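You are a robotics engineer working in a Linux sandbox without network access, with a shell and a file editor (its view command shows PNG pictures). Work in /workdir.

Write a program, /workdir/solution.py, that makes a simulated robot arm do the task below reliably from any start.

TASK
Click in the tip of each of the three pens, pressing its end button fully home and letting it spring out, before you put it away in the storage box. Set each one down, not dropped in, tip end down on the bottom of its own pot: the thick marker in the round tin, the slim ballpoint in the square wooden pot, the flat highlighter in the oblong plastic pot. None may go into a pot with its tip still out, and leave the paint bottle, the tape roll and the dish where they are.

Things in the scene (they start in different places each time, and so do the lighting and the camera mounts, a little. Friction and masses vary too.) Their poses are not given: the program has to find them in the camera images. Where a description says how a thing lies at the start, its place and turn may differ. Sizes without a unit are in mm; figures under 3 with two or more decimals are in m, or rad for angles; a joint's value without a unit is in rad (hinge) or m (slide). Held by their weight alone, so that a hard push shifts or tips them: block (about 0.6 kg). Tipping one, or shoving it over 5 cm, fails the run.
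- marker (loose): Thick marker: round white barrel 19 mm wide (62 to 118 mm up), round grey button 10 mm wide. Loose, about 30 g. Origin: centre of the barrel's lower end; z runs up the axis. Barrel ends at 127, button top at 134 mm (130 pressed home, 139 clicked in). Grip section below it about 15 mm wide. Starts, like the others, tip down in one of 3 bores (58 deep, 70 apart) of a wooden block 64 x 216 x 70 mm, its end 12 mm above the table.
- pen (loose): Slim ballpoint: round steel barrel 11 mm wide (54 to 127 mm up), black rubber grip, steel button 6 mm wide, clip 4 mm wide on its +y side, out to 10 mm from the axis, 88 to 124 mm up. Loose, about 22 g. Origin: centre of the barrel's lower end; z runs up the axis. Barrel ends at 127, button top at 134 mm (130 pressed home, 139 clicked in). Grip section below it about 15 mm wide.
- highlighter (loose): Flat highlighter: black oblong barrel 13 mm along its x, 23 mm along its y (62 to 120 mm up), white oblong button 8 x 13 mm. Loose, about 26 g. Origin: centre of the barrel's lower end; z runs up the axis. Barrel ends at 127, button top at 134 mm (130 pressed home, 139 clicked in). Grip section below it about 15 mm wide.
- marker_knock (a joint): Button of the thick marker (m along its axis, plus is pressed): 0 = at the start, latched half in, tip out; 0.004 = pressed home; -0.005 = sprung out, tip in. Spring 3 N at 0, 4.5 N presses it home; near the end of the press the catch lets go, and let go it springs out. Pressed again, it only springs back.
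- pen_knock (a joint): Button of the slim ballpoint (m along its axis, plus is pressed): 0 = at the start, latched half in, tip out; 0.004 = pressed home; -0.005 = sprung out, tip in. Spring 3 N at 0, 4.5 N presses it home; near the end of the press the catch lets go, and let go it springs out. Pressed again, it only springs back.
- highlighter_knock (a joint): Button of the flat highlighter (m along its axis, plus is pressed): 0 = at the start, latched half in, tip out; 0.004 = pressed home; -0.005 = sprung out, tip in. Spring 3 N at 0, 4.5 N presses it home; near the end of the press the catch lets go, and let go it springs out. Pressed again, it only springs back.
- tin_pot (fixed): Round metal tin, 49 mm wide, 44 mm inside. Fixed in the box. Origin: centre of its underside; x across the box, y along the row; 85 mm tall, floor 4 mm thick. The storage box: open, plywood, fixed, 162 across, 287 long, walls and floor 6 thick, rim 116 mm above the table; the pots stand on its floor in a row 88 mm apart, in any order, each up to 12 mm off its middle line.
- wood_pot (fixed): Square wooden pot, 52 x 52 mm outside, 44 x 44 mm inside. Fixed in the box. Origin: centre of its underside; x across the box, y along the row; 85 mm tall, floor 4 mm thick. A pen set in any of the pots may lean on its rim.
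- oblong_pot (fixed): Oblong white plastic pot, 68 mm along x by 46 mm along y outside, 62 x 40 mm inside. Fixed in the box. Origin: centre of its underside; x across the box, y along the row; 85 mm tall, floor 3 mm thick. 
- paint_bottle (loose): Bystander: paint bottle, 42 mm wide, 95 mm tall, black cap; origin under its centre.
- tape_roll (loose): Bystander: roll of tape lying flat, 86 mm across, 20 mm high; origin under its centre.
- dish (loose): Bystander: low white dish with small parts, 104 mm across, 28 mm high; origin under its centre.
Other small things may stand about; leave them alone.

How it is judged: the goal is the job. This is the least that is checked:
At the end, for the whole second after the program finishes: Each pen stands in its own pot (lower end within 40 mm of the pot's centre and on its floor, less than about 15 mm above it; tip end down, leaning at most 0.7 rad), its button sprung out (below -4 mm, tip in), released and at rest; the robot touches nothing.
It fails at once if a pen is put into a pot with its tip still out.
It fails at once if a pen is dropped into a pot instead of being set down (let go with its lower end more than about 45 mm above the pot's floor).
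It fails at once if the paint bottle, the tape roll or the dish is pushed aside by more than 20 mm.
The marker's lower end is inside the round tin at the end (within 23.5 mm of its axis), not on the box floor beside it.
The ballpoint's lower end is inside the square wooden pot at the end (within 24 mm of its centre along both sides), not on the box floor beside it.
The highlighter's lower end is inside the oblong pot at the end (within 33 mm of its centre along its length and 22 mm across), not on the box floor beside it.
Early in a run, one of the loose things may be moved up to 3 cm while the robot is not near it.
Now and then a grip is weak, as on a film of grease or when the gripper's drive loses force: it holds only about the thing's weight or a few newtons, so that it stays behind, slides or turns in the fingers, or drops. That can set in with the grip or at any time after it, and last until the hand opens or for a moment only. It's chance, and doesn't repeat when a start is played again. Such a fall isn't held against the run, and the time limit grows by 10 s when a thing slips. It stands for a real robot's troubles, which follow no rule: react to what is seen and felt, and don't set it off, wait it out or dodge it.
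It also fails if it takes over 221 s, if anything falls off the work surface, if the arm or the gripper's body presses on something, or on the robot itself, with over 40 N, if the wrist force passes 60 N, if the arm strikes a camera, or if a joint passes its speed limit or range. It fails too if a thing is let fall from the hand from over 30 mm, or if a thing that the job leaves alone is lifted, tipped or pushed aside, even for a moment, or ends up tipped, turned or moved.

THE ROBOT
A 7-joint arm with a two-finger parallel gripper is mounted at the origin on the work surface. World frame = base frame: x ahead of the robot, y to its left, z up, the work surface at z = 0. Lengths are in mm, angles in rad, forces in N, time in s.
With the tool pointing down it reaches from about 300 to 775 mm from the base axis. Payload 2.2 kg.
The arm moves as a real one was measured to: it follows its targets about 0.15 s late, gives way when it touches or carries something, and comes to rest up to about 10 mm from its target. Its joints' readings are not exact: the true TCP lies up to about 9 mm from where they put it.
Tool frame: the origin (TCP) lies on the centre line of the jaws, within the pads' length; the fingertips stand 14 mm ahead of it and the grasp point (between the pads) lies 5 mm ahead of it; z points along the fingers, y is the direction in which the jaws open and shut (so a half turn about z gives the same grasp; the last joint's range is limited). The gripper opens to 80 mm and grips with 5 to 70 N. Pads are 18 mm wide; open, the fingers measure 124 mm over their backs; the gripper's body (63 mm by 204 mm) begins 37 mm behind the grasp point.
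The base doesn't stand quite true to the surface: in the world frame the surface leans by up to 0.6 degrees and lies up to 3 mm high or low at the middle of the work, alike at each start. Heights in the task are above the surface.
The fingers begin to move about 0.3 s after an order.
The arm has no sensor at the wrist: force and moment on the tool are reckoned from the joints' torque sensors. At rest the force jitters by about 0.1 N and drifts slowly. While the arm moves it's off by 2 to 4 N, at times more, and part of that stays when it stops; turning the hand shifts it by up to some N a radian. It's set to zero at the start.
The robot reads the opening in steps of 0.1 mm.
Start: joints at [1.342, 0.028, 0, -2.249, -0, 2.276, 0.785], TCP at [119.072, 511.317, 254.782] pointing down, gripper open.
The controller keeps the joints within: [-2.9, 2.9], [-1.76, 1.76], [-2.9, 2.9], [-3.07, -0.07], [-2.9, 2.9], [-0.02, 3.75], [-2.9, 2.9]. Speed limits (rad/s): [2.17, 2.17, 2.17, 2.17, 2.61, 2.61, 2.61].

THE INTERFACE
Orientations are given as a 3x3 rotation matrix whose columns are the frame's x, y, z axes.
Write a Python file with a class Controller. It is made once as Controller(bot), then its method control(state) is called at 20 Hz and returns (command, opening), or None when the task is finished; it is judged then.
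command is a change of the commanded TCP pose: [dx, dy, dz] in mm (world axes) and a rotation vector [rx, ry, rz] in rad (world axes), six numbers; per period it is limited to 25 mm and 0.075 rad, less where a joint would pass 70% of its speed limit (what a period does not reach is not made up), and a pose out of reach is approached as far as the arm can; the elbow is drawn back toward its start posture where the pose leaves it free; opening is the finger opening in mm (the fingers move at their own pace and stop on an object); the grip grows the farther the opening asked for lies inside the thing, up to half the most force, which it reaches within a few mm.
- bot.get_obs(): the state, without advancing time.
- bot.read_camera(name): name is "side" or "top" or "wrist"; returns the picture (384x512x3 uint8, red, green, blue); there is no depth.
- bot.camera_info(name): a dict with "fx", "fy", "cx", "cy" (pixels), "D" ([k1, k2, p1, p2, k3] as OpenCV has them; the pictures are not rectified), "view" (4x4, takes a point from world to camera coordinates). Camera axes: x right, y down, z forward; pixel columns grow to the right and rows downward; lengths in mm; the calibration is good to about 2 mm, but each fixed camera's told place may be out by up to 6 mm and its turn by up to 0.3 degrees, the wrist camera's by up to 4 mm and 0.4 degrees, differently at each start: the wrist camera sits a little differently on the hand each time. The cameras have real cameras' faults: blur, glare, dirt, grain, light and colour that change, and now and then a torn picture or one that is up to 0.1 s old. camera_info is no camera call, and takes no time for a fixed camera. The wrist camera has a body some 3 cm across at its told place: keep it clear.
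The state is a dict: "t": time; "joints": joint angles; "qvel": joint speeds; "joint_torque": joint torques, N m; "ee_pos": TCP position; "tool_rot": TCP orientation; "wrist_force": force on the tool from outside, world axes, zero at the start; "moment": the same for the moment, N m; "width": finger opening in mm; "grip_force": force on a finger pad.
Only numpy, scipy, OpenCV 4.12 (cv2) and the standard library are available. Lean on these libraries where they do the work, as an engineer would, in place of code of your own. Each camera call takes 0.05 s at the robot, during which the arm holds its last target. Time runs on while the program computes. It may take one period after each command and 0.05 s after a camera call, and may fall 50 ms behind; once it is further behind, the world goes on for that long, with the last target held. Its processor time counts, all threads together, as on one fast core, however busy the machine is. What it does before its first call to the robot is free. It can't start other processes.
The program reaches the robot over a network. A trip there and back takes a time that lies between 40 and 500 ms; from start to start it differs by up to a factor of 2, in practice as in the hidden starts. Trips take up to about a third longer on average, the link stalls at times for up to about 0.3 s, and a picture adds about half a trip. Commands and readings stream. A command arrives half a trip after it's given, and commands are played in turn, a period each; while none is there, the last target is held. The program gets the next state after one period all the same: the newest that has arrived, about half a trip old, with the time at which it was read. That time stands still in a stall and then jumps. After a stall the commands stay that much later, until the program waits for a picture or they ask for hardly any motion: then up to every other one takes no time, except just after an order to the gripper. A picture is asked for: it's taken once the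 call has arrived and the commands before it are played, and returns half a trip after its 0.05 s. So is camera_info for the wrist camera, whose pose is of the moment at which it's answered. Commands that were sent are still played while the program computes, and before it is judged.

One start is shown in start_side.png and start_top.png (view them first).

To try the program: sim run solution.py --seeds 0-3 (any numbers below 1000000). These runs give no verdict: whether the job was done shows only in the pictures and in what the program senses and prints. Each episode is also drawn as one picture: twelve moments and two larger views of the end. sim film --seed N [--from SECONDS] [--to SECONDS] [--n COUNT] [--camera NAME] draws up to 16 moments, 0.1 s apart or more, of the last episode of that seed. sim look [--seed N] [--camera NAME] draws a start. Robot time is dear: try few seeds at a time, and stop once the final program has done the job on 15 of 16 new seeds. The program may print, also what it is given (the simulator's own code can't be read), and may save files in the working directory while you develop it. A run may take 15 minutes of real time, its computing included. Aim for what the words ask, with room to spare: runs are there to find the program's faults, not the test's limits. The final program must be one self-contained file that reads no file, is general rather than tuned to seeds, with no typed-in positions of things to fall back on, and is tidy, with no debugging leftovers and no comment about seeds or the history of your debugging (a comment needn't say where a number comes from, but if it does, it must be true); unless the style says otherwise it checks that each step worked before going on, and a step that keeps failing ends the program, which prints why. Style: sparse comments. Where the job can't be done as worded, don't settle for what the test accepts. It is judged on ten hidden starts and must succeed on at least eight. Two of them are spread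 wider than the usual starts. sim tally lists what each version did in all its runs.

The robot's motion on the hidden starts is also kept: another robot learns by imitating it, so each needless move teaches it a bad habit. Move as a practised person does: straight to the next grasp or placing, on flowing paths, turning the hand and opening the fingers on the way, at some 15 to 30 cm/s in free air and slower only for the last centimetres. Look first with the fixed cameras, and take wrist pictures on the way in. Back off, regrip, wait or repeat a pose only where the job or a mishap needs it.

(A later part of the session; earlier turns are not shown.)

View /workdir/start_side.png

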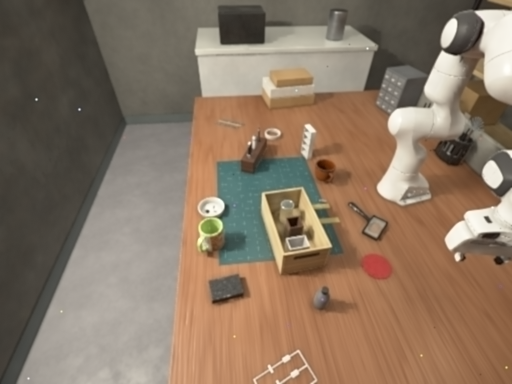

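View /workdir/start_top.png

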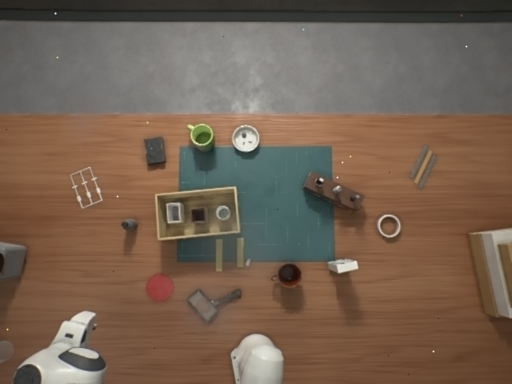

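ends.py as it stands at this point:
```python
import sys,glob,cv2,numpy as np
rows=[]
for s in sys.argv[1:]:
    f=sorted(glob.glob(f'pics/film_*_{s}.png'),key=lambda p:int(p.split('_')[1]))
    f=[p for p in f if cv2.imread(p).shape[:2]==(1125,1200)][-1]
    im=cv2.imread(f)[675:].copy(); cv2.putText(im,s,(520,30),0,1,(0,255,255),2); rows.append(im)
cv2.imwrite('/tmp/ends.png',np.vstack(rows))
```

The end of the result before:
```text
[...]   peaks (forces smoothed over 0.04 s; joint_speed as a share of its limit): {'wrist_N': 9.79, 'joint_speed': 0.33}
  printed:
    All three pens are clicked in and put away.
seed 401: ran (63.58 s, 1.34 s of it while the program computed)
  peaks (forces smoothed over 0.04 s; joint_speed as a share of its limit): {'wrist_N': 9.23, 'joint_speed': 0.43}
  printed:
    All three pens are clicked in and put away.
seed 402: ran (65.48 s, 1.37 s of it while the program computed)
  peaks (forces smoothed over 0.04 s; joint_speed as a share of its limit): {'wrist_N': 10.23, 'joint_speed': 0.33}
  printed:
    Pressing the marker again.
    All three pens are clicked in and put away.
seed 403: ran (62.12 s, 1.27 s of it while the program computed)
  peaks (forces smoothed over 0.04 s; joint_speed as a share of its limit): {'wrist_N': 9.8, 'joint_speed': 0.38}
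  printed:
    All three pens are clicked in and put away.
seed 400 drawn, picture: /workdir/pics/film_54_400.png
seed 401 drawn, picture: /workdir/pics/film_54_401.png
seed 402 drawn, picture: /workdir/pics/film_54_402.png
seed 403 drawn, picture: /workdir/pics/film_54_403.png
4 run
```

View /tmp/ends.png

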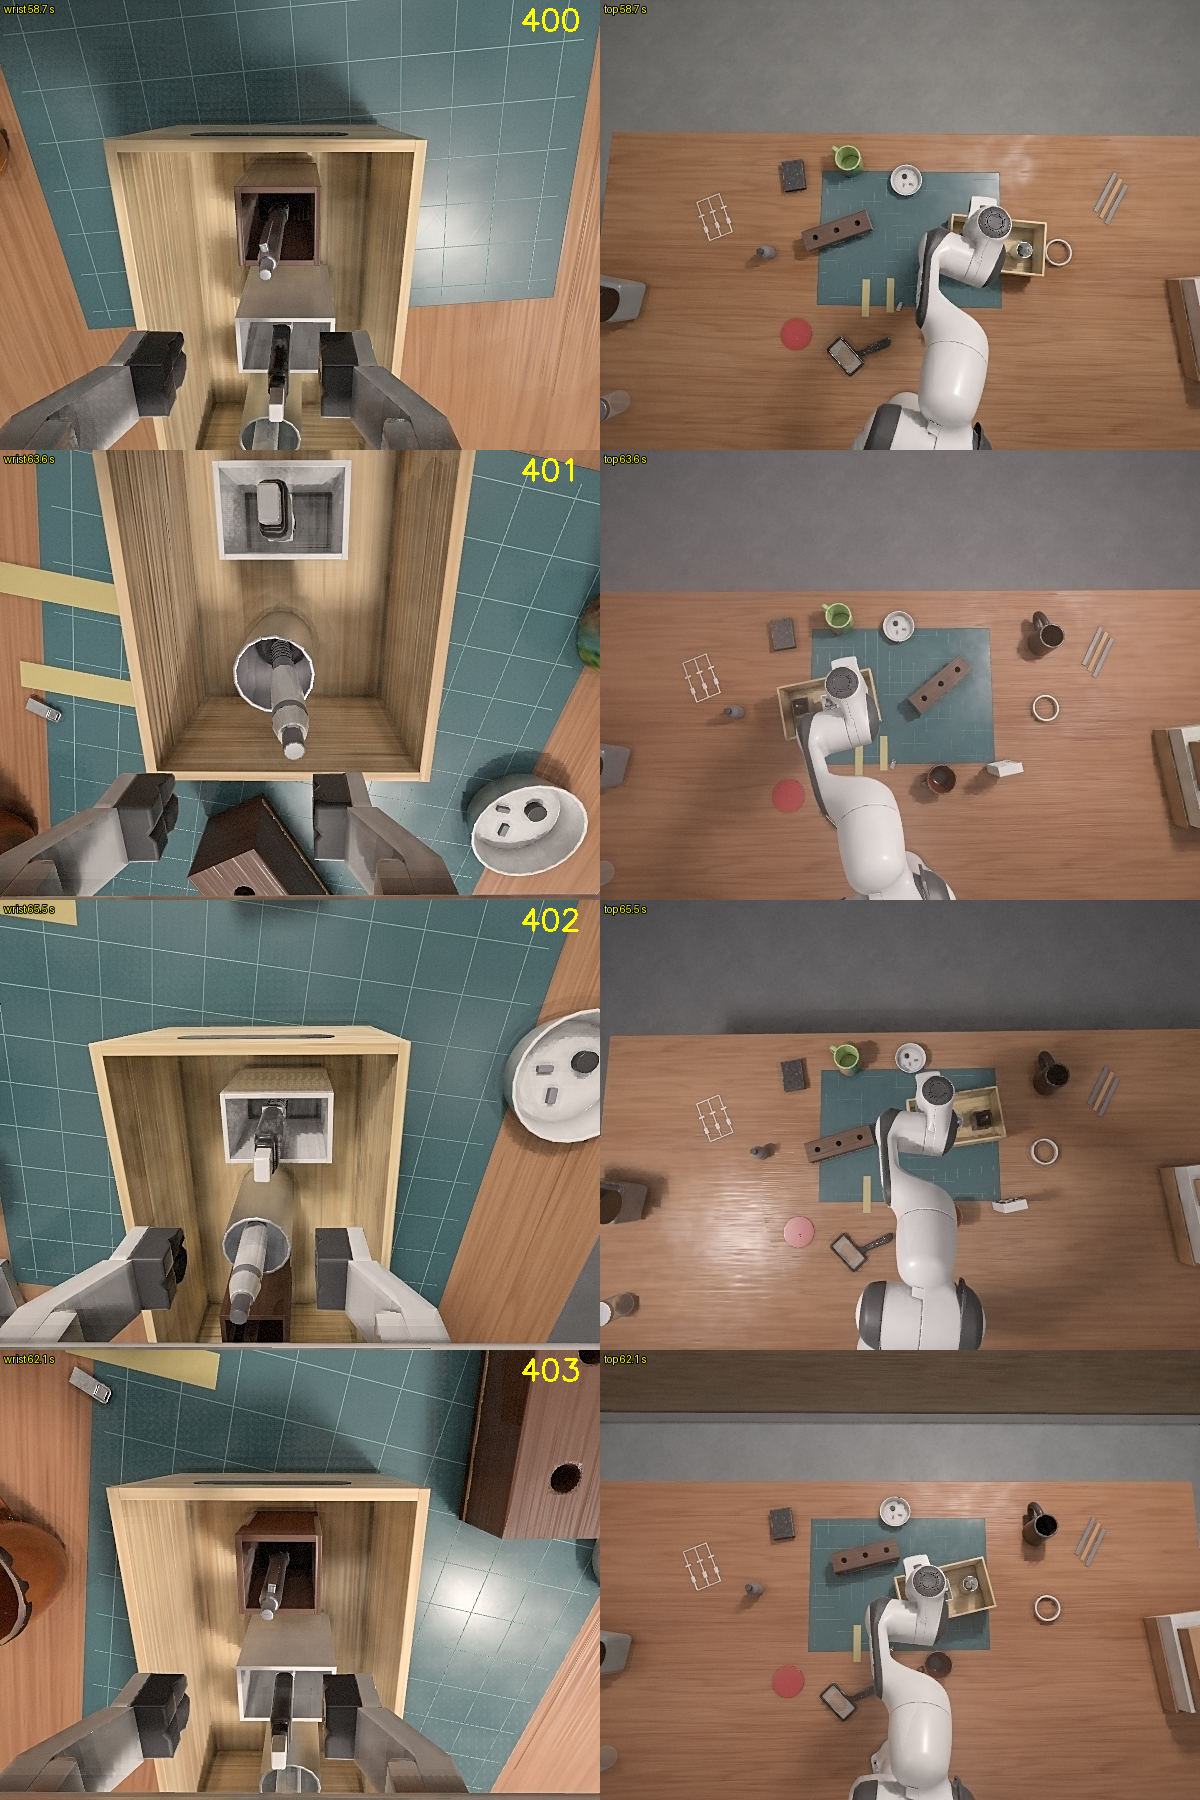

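```bash
cd /workdir && sim run solution.py --seeds 404-407 && python3 ends.py 404 405 406 407
```

View /tmp/ends.png

```text
seed 404: ran (66.73 s, 1.32 s of it while the program computed)
  peaks (forces smoothed over 0.04 s; joint_speed as a share of its limit): {'wrist_N': 10.26, 'joint_speed': 0.45}
  printed:
    All three pens are clicked in and put away.
seed 405: ran (61.74 s, 1.32 s of it while the program computed)
  peaks (forces smoothed over 0.04 s; joint_speed as a share of its limit): {'wrist_N': 10.52, 'joint_speed': 0.38}
  printed:
    All three pens are clicked in and put away.
seed 406: ran (65.77 s, 1.29 s of it while the program computed)
  peaks (forces smoothed over 0.04 s; joint_speed as a share of its limit): {'wrist_N': 9.85, 'joint_speed': 0.41}
  printed:
    All three pens are clicked in and put away.
seed 407: ran (59.92 s, 1.28 s of it while the program computed)
  peaks (forces smoothed over 0.04 s; joint_speed as a share of its limit): {'wrist_N': 9.98, 'joint_speed': 0.38}
  printed:
    All three pens are clicked in and put away.
seed 404 drawn, picture: /workdir/pics/film_58_404.png
seed 405 drawn, picture: /workdir/pics/film_58_405.png
seed 406 drawn, picture: /workdir/pics/film_58_406.png
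seed 407 drawn, picture: /workdir/pics/film_58_407.png
4 run
```

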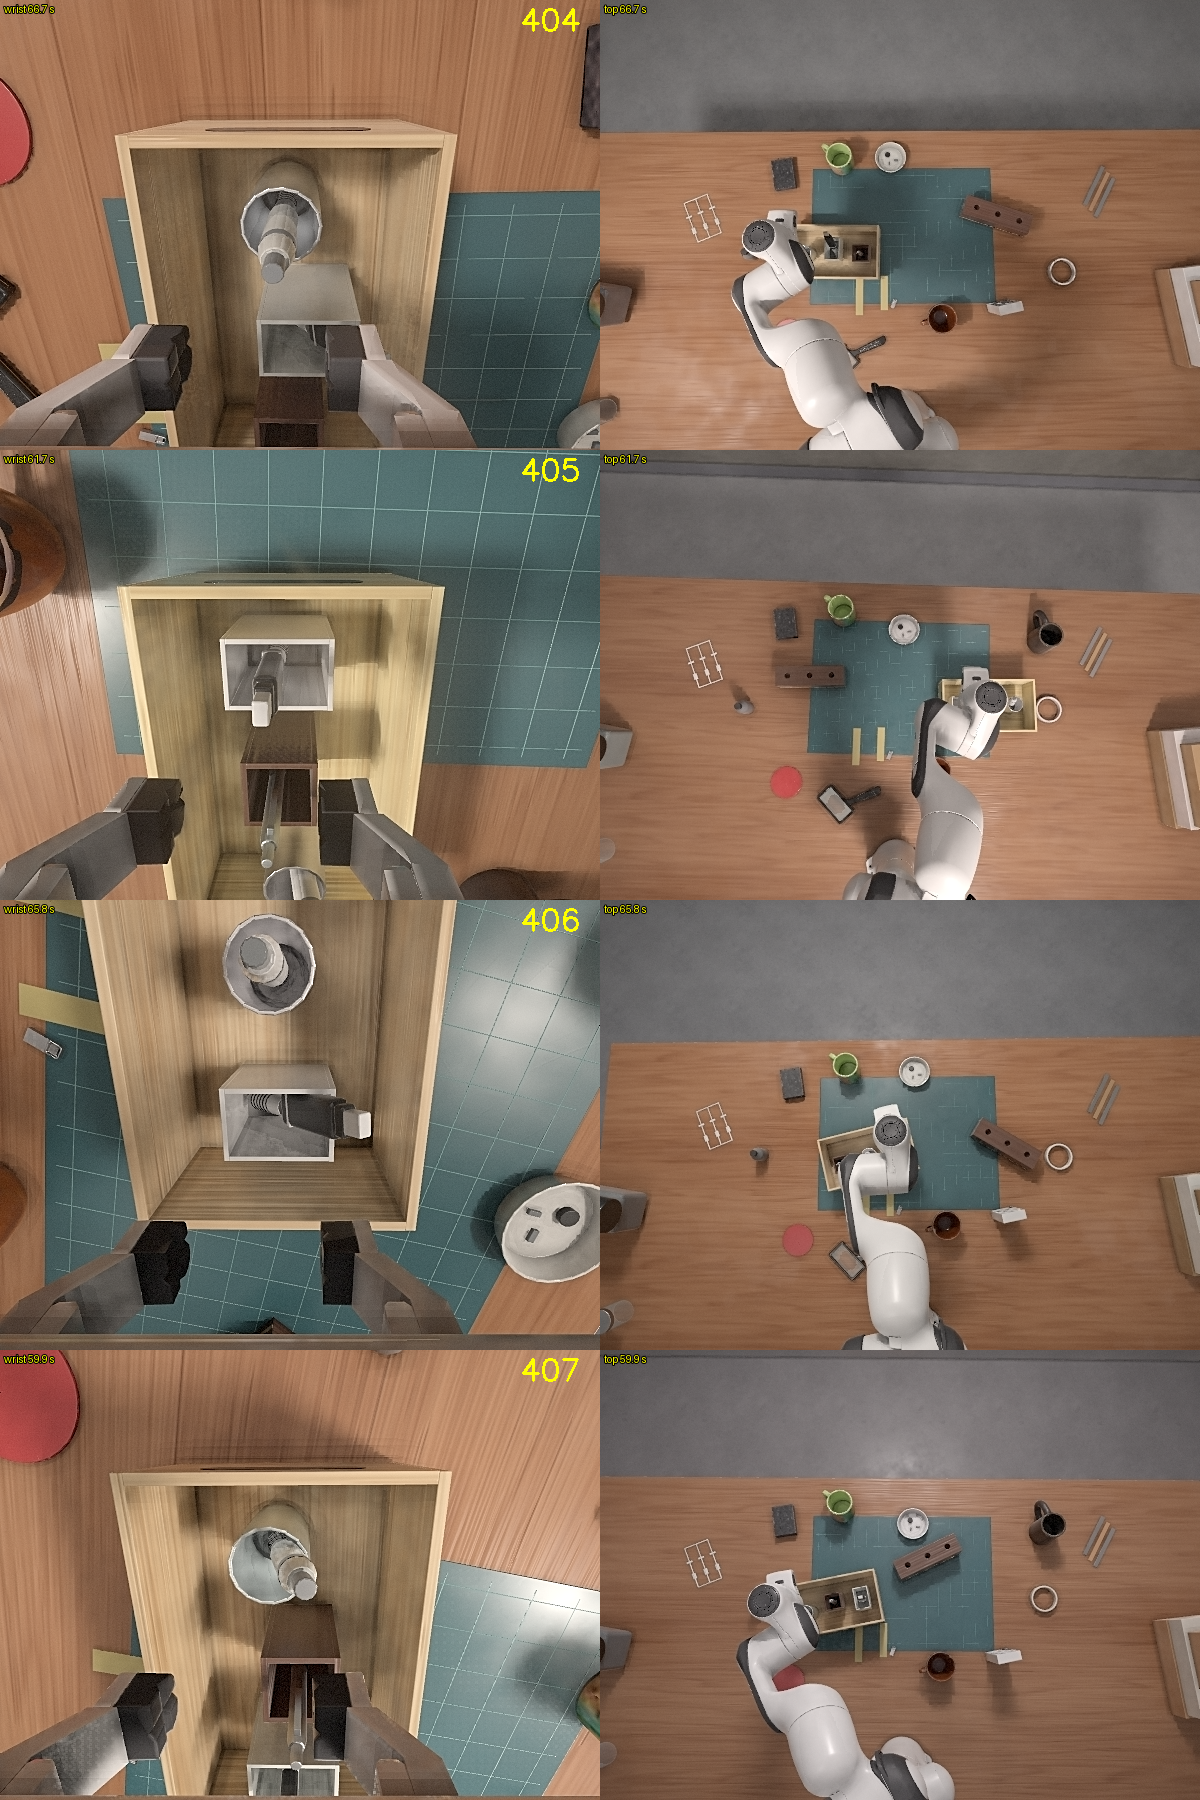

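```bash
cd /workdir && sim run solution.py --seeds 408-411 && python3 ends.py 408 409 410 411
```

View /tmp/ends.png

```text
seed 408: ran (72.2 s, 1.34 s of it while the program computed)
  peaks (forces smoothed over 0.04 s; joint_speed as a share of its limit): {'wrist_N': 9.36, 'joint_speed': 0.43}
  printed:
    Pressing the highlighter again.
    All three pens are clicked in and put away.
seed 409: ran (57.13 s, 1.21 s of it while the program computed)
  peaks (forces smoothed over 0.04 s; joint_speed as a share of its limit): {'wrist_N': 10.15, 'joint_speed': 0.4}
  printed:
    All three pens are clicked in and put away.
seed 410: ran (55.42 s, 1.27 s of it while the program computed)
  peaks (forces smoothed over 0.04 s; joint_speed as a share of its limit): {'wrist_N': 9.7, 'joint_speed': 0.36}
  printed:
    All three pens are clicked in and put away.
seed 411: ran (64.23 s, 1.3 s of it while the program computed)
  peaks (forces smoothed over 0.04 s; joint_speed as a share of its limit): {'wrist_N': 9.96, 'joint_speed': 0.34}
  printed:
    All three pens are clicked in and put away.
seed 408 drawn, picture: /workdir/pics/film_62_408.png
seed 409 drawn, picture: /workdir/pics/film_62_409.png
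seed 410 drawn, picture: /workdir/pics/film_62_410.png
seed 411 drawn, picture: /workdir/pics/film_62_411.png
4 run
```

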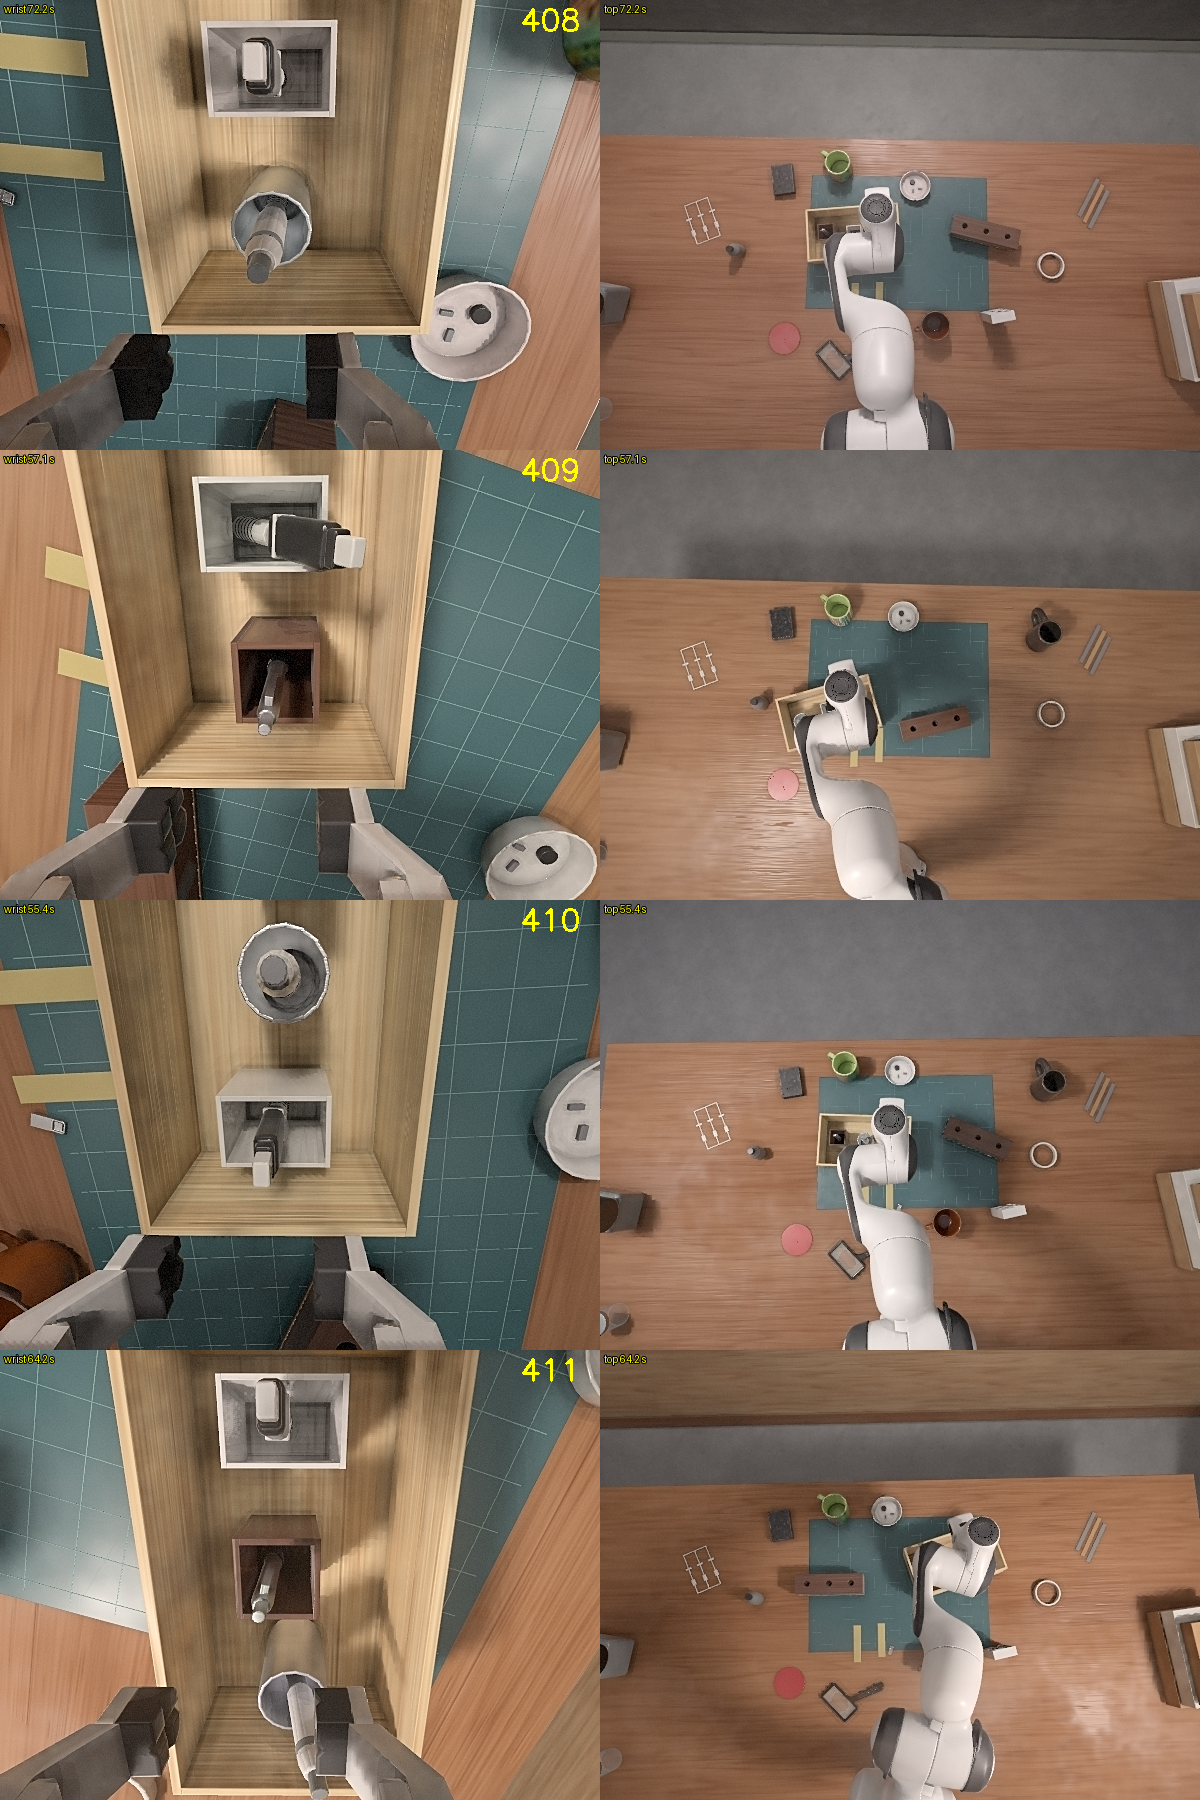

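```bash
cd /workdir && sim run solution.py --seeds 412-415 && python3 ends.py 412 413 414 415; A=$(sim film --seed 406 --camera wrist --from 26 --to 62 --n 16 | cut -d' ' -f2); B=$(sim film --seed 409 --camera wrist --from 22 --to 54 --n 16| cut -d' ' -f2); python3 -c "
import cv2,numpy as np
cv2.imwrite('/tmp/z.png',np.vstack([cv2.imread('$A'),cv2.imread('$B')]))"; sim tally | tail -9
```

View /tmp/ends.png

View /tmp/z.png

```text
seed 412: ran (67.63 s, 1.21 s of it while the program computed)
  peaks (forces smoothed over 0.04 s; joint_speed as a share of its limit): {'wrist_N': 9.71, 'joint_speed': 0.49}
  printed:
    All three pens are clicked in and put away.
seed 413: ran (61.98 s, 1.23 s of it while the program computed)
  peaks (forces smoothed over 0.04 s; joint_speed as a share of its limit): {'wrist_N': 9.33, 'joint_speed': 0.38}
  printed:
    All three pens are clicked in and put away.
seed 414: ran (69.66 s, 1.28 s of it while the program computed)
  peaks (forces smoothed over 0.04 s; joint_speed as a share of its limit): {'wrist_N': 10.75, 'joint_speed': 0.47}
  printed:
    Pressing the marker again.
    All three pens are clicked in and put away.
seed 415: ran (65.18 s, 1.31 s of it while the program computed)
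  peaks (forces smoothed over 0.04 s; joint_speed as a share of its limit): {'wrist_N': 9.97, 'joint_speed': 0.3}
  printed:
    Pressing the pen again.
    All three pens are clicked in and put away.
seed 412 drawn, picture: /workdir/pics/film_66_412.png
seed 413 drawn, picture: /workdir/pics/film_66_413.png
seed 414 drawn, picture: /workdir/pics/film_66_414.png
seed 415 drawn, picture: /workdir/pics/film_66_415.png
4 run
version 11, dev.py: 2 runs, on seeds 71,81; peak wrist force 14 N, highest fall 143 mm, largest shift of a thing to be left alone 0 mm
version 12, solution.py: 8 runs, on seeds 100-107; peak wrist force 10 N, highest fall 0 mm, largest shift of a thing to be left alone 1 mm
version 13, dev.py: 1 runs, on seeds 106; peak wrist force 7 N, highest fall 0 mm, largest shift of a thing to be left alone 0 mm
version 14, solution.py: 4 runs, on seeds 106,108-110; peak wrist force 10 N, highest fall 0 mm, largest shift of a thing to be left alone 0 mm
version 15, dev.py: 2 runs, on seeds 109-110; peak wrist force 9 N, highest fall 0 mm, largest shift of a thing to be left alone 0 mm
version 16, solution.py: 4 runs, on seeds 200-203; peak wrist force 10 N, highest fall 0 mm, largest shift of a thing to be left alone 0 mm
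version 17, dev.py: 2 runs, on seeds 202-203; peak wrist force 10 N, highest fall 0 mm, largest shift of a thing to be left alone 0 mm
version 18, solution.py: 8 runs, on seeds 300-307; peak wrist force 11 N, highest fall 0 mm, largest shift of a thing to be left alone 0 mm
version 19, solution.py as it stands: 16 runs, on seeds 400-415; peak wrist force 11 N, highest fall 0 mm, largest shift of a thing to be left alone 2 mm
```

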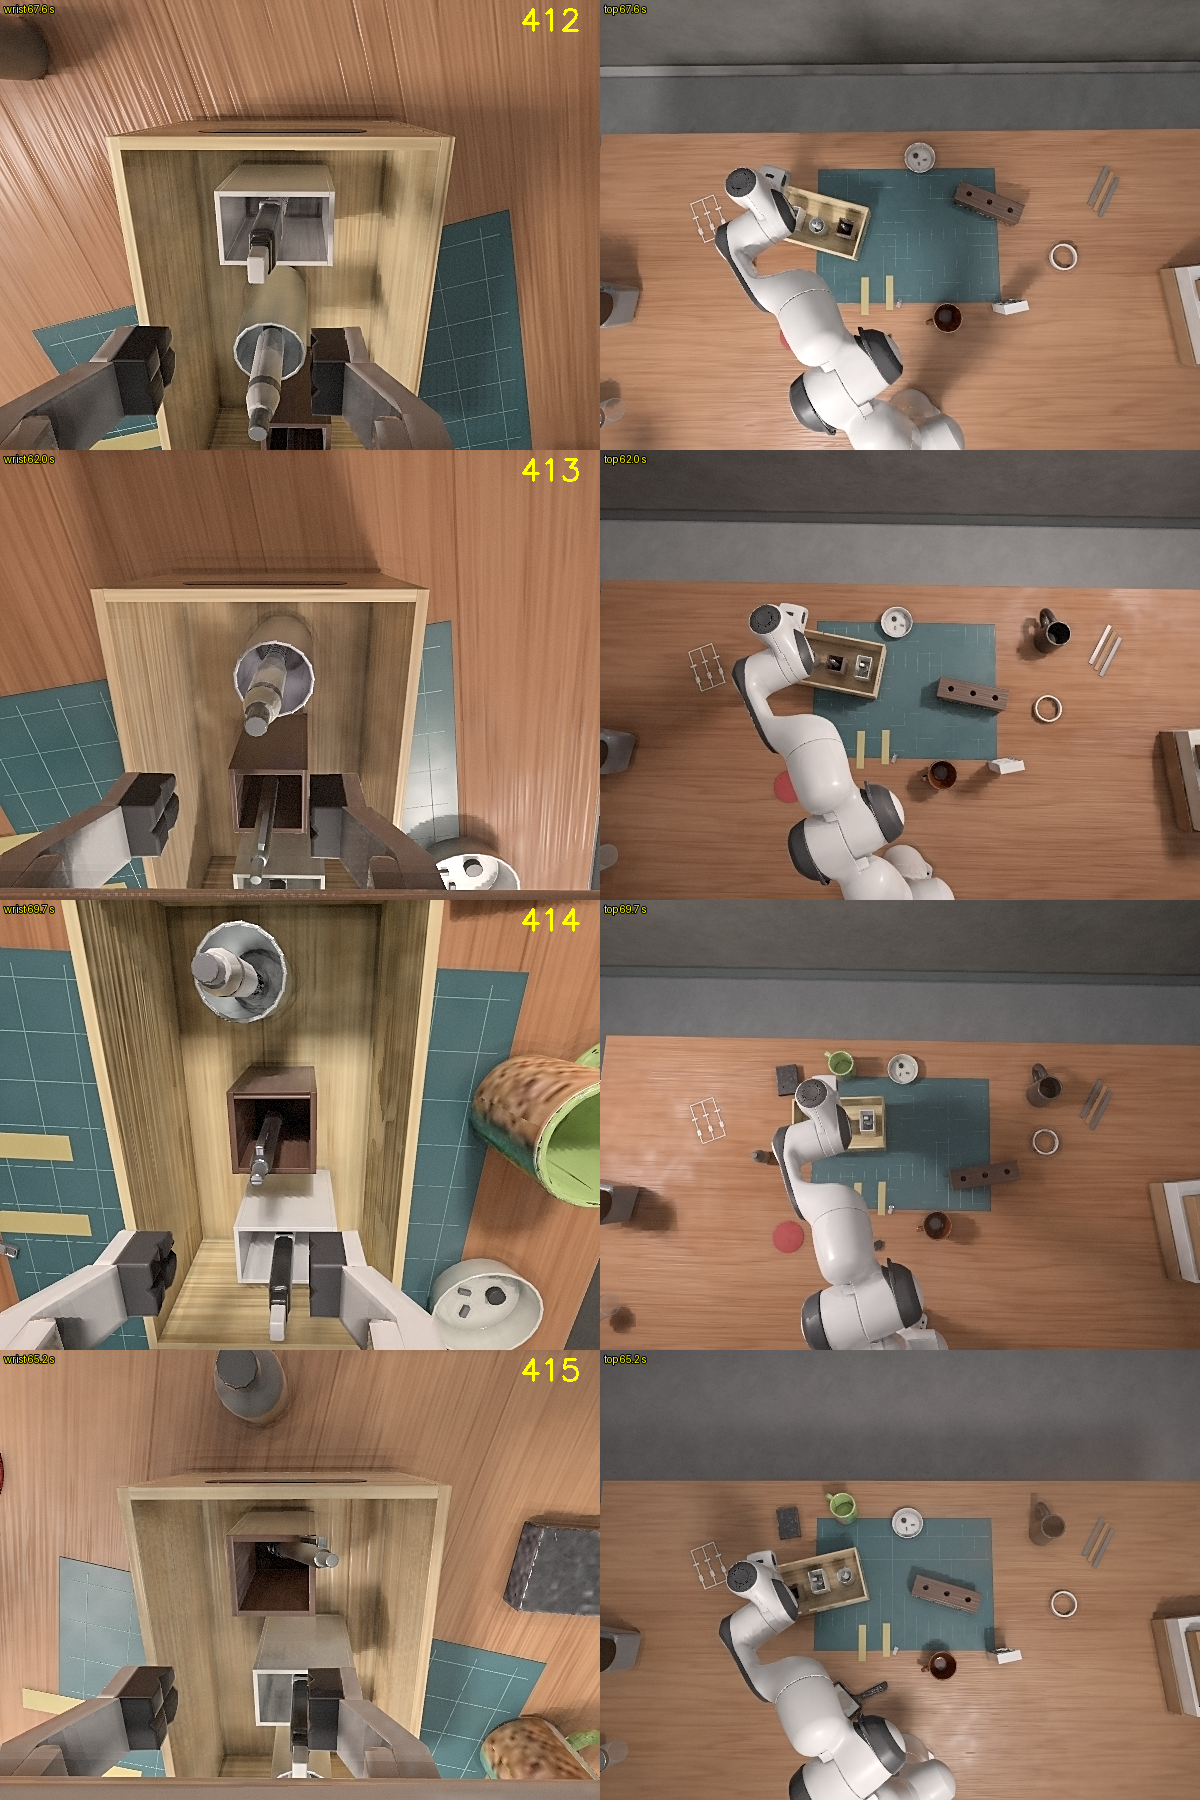

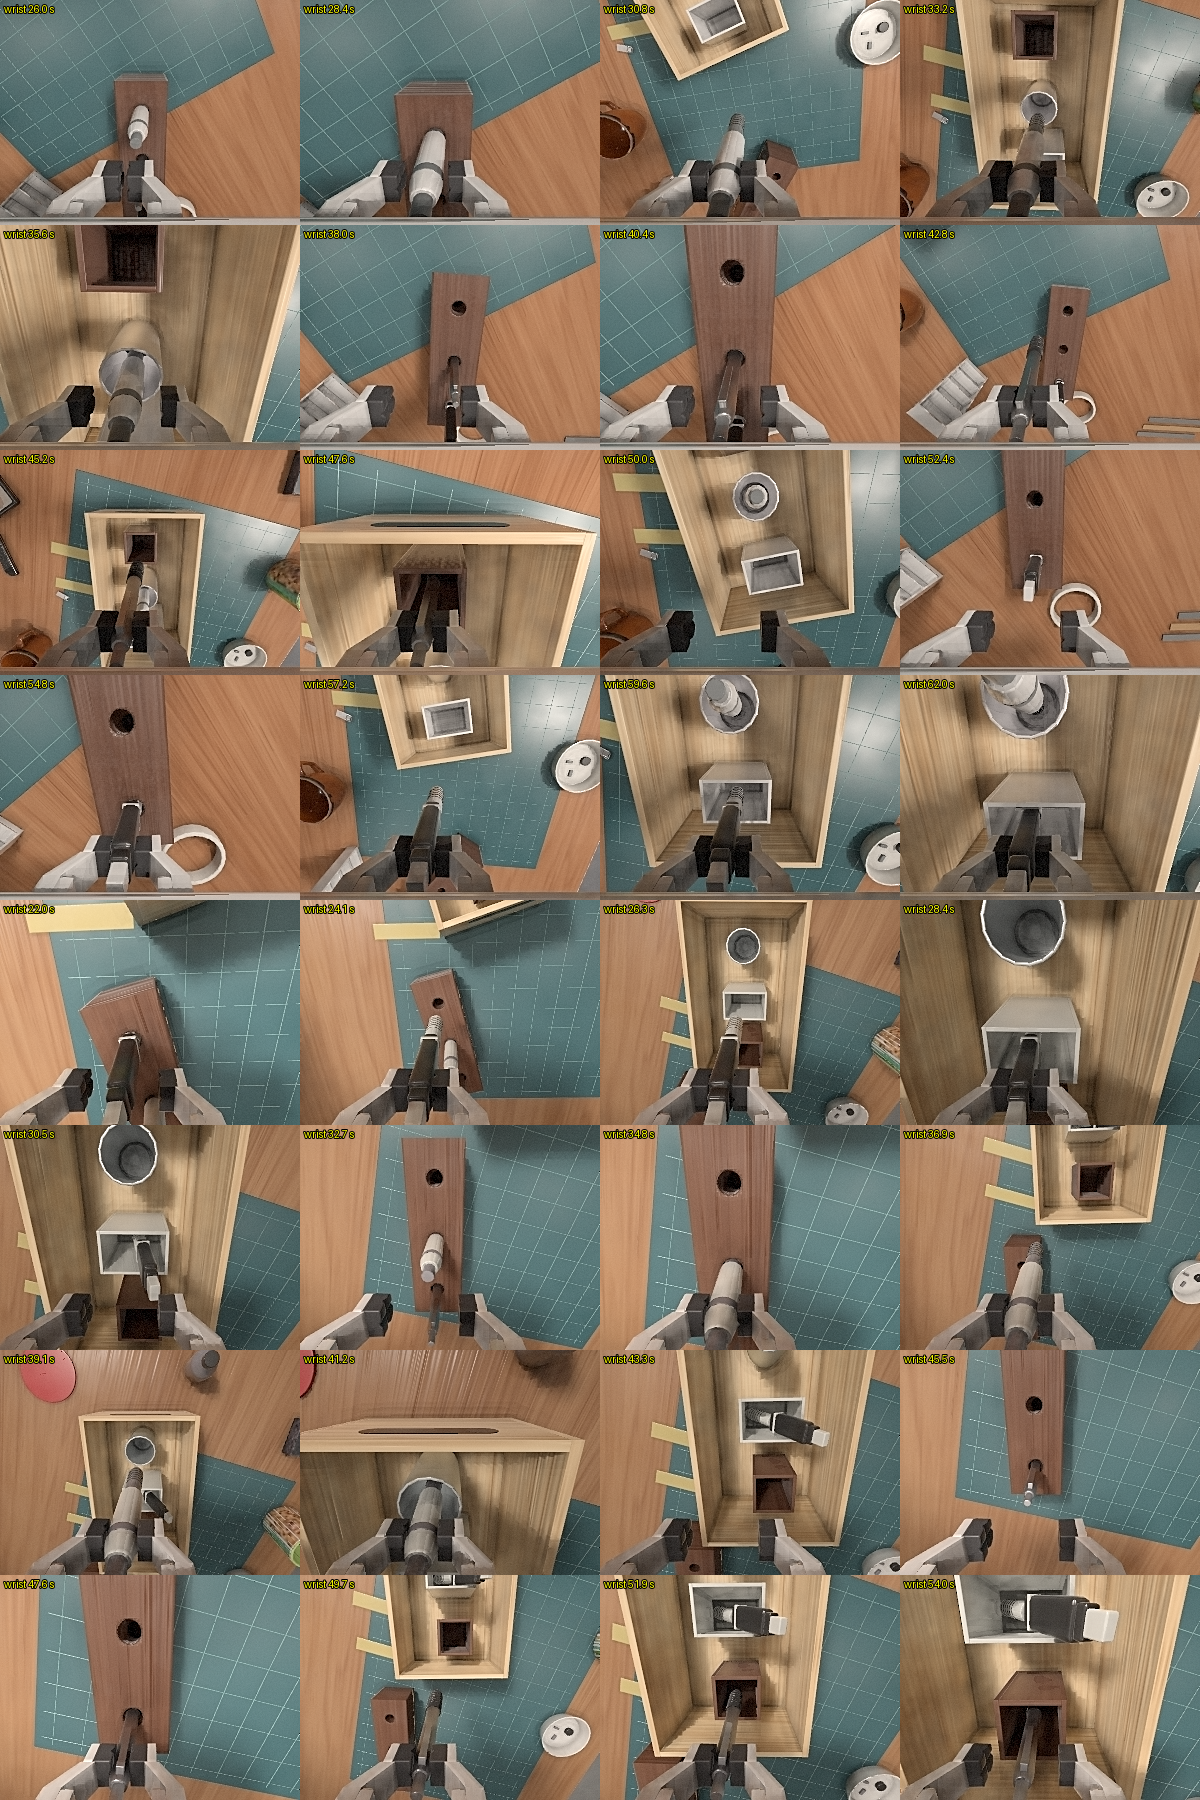

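```bash
cd /workdir && grep -n "^import\|^from\|open(\|seed\|#D\|pickle" solution.py; python3 -m py_compile solution.py && echo ok; sim tally | tail -1
```

```text
2:import copy
3:import itertools
4:from collections import namedtuple
6:import cv2
7:import numpy as np
8:from scipy import optimize
9:from scipy.spatial.transform import Rotation
ok
version 19, solution.py as it stands: 16 runs, on seeds 400-415; peak wrist force 11 N, highest fall 0 mm, largest shift of a thing to be left alone 2 mm
```

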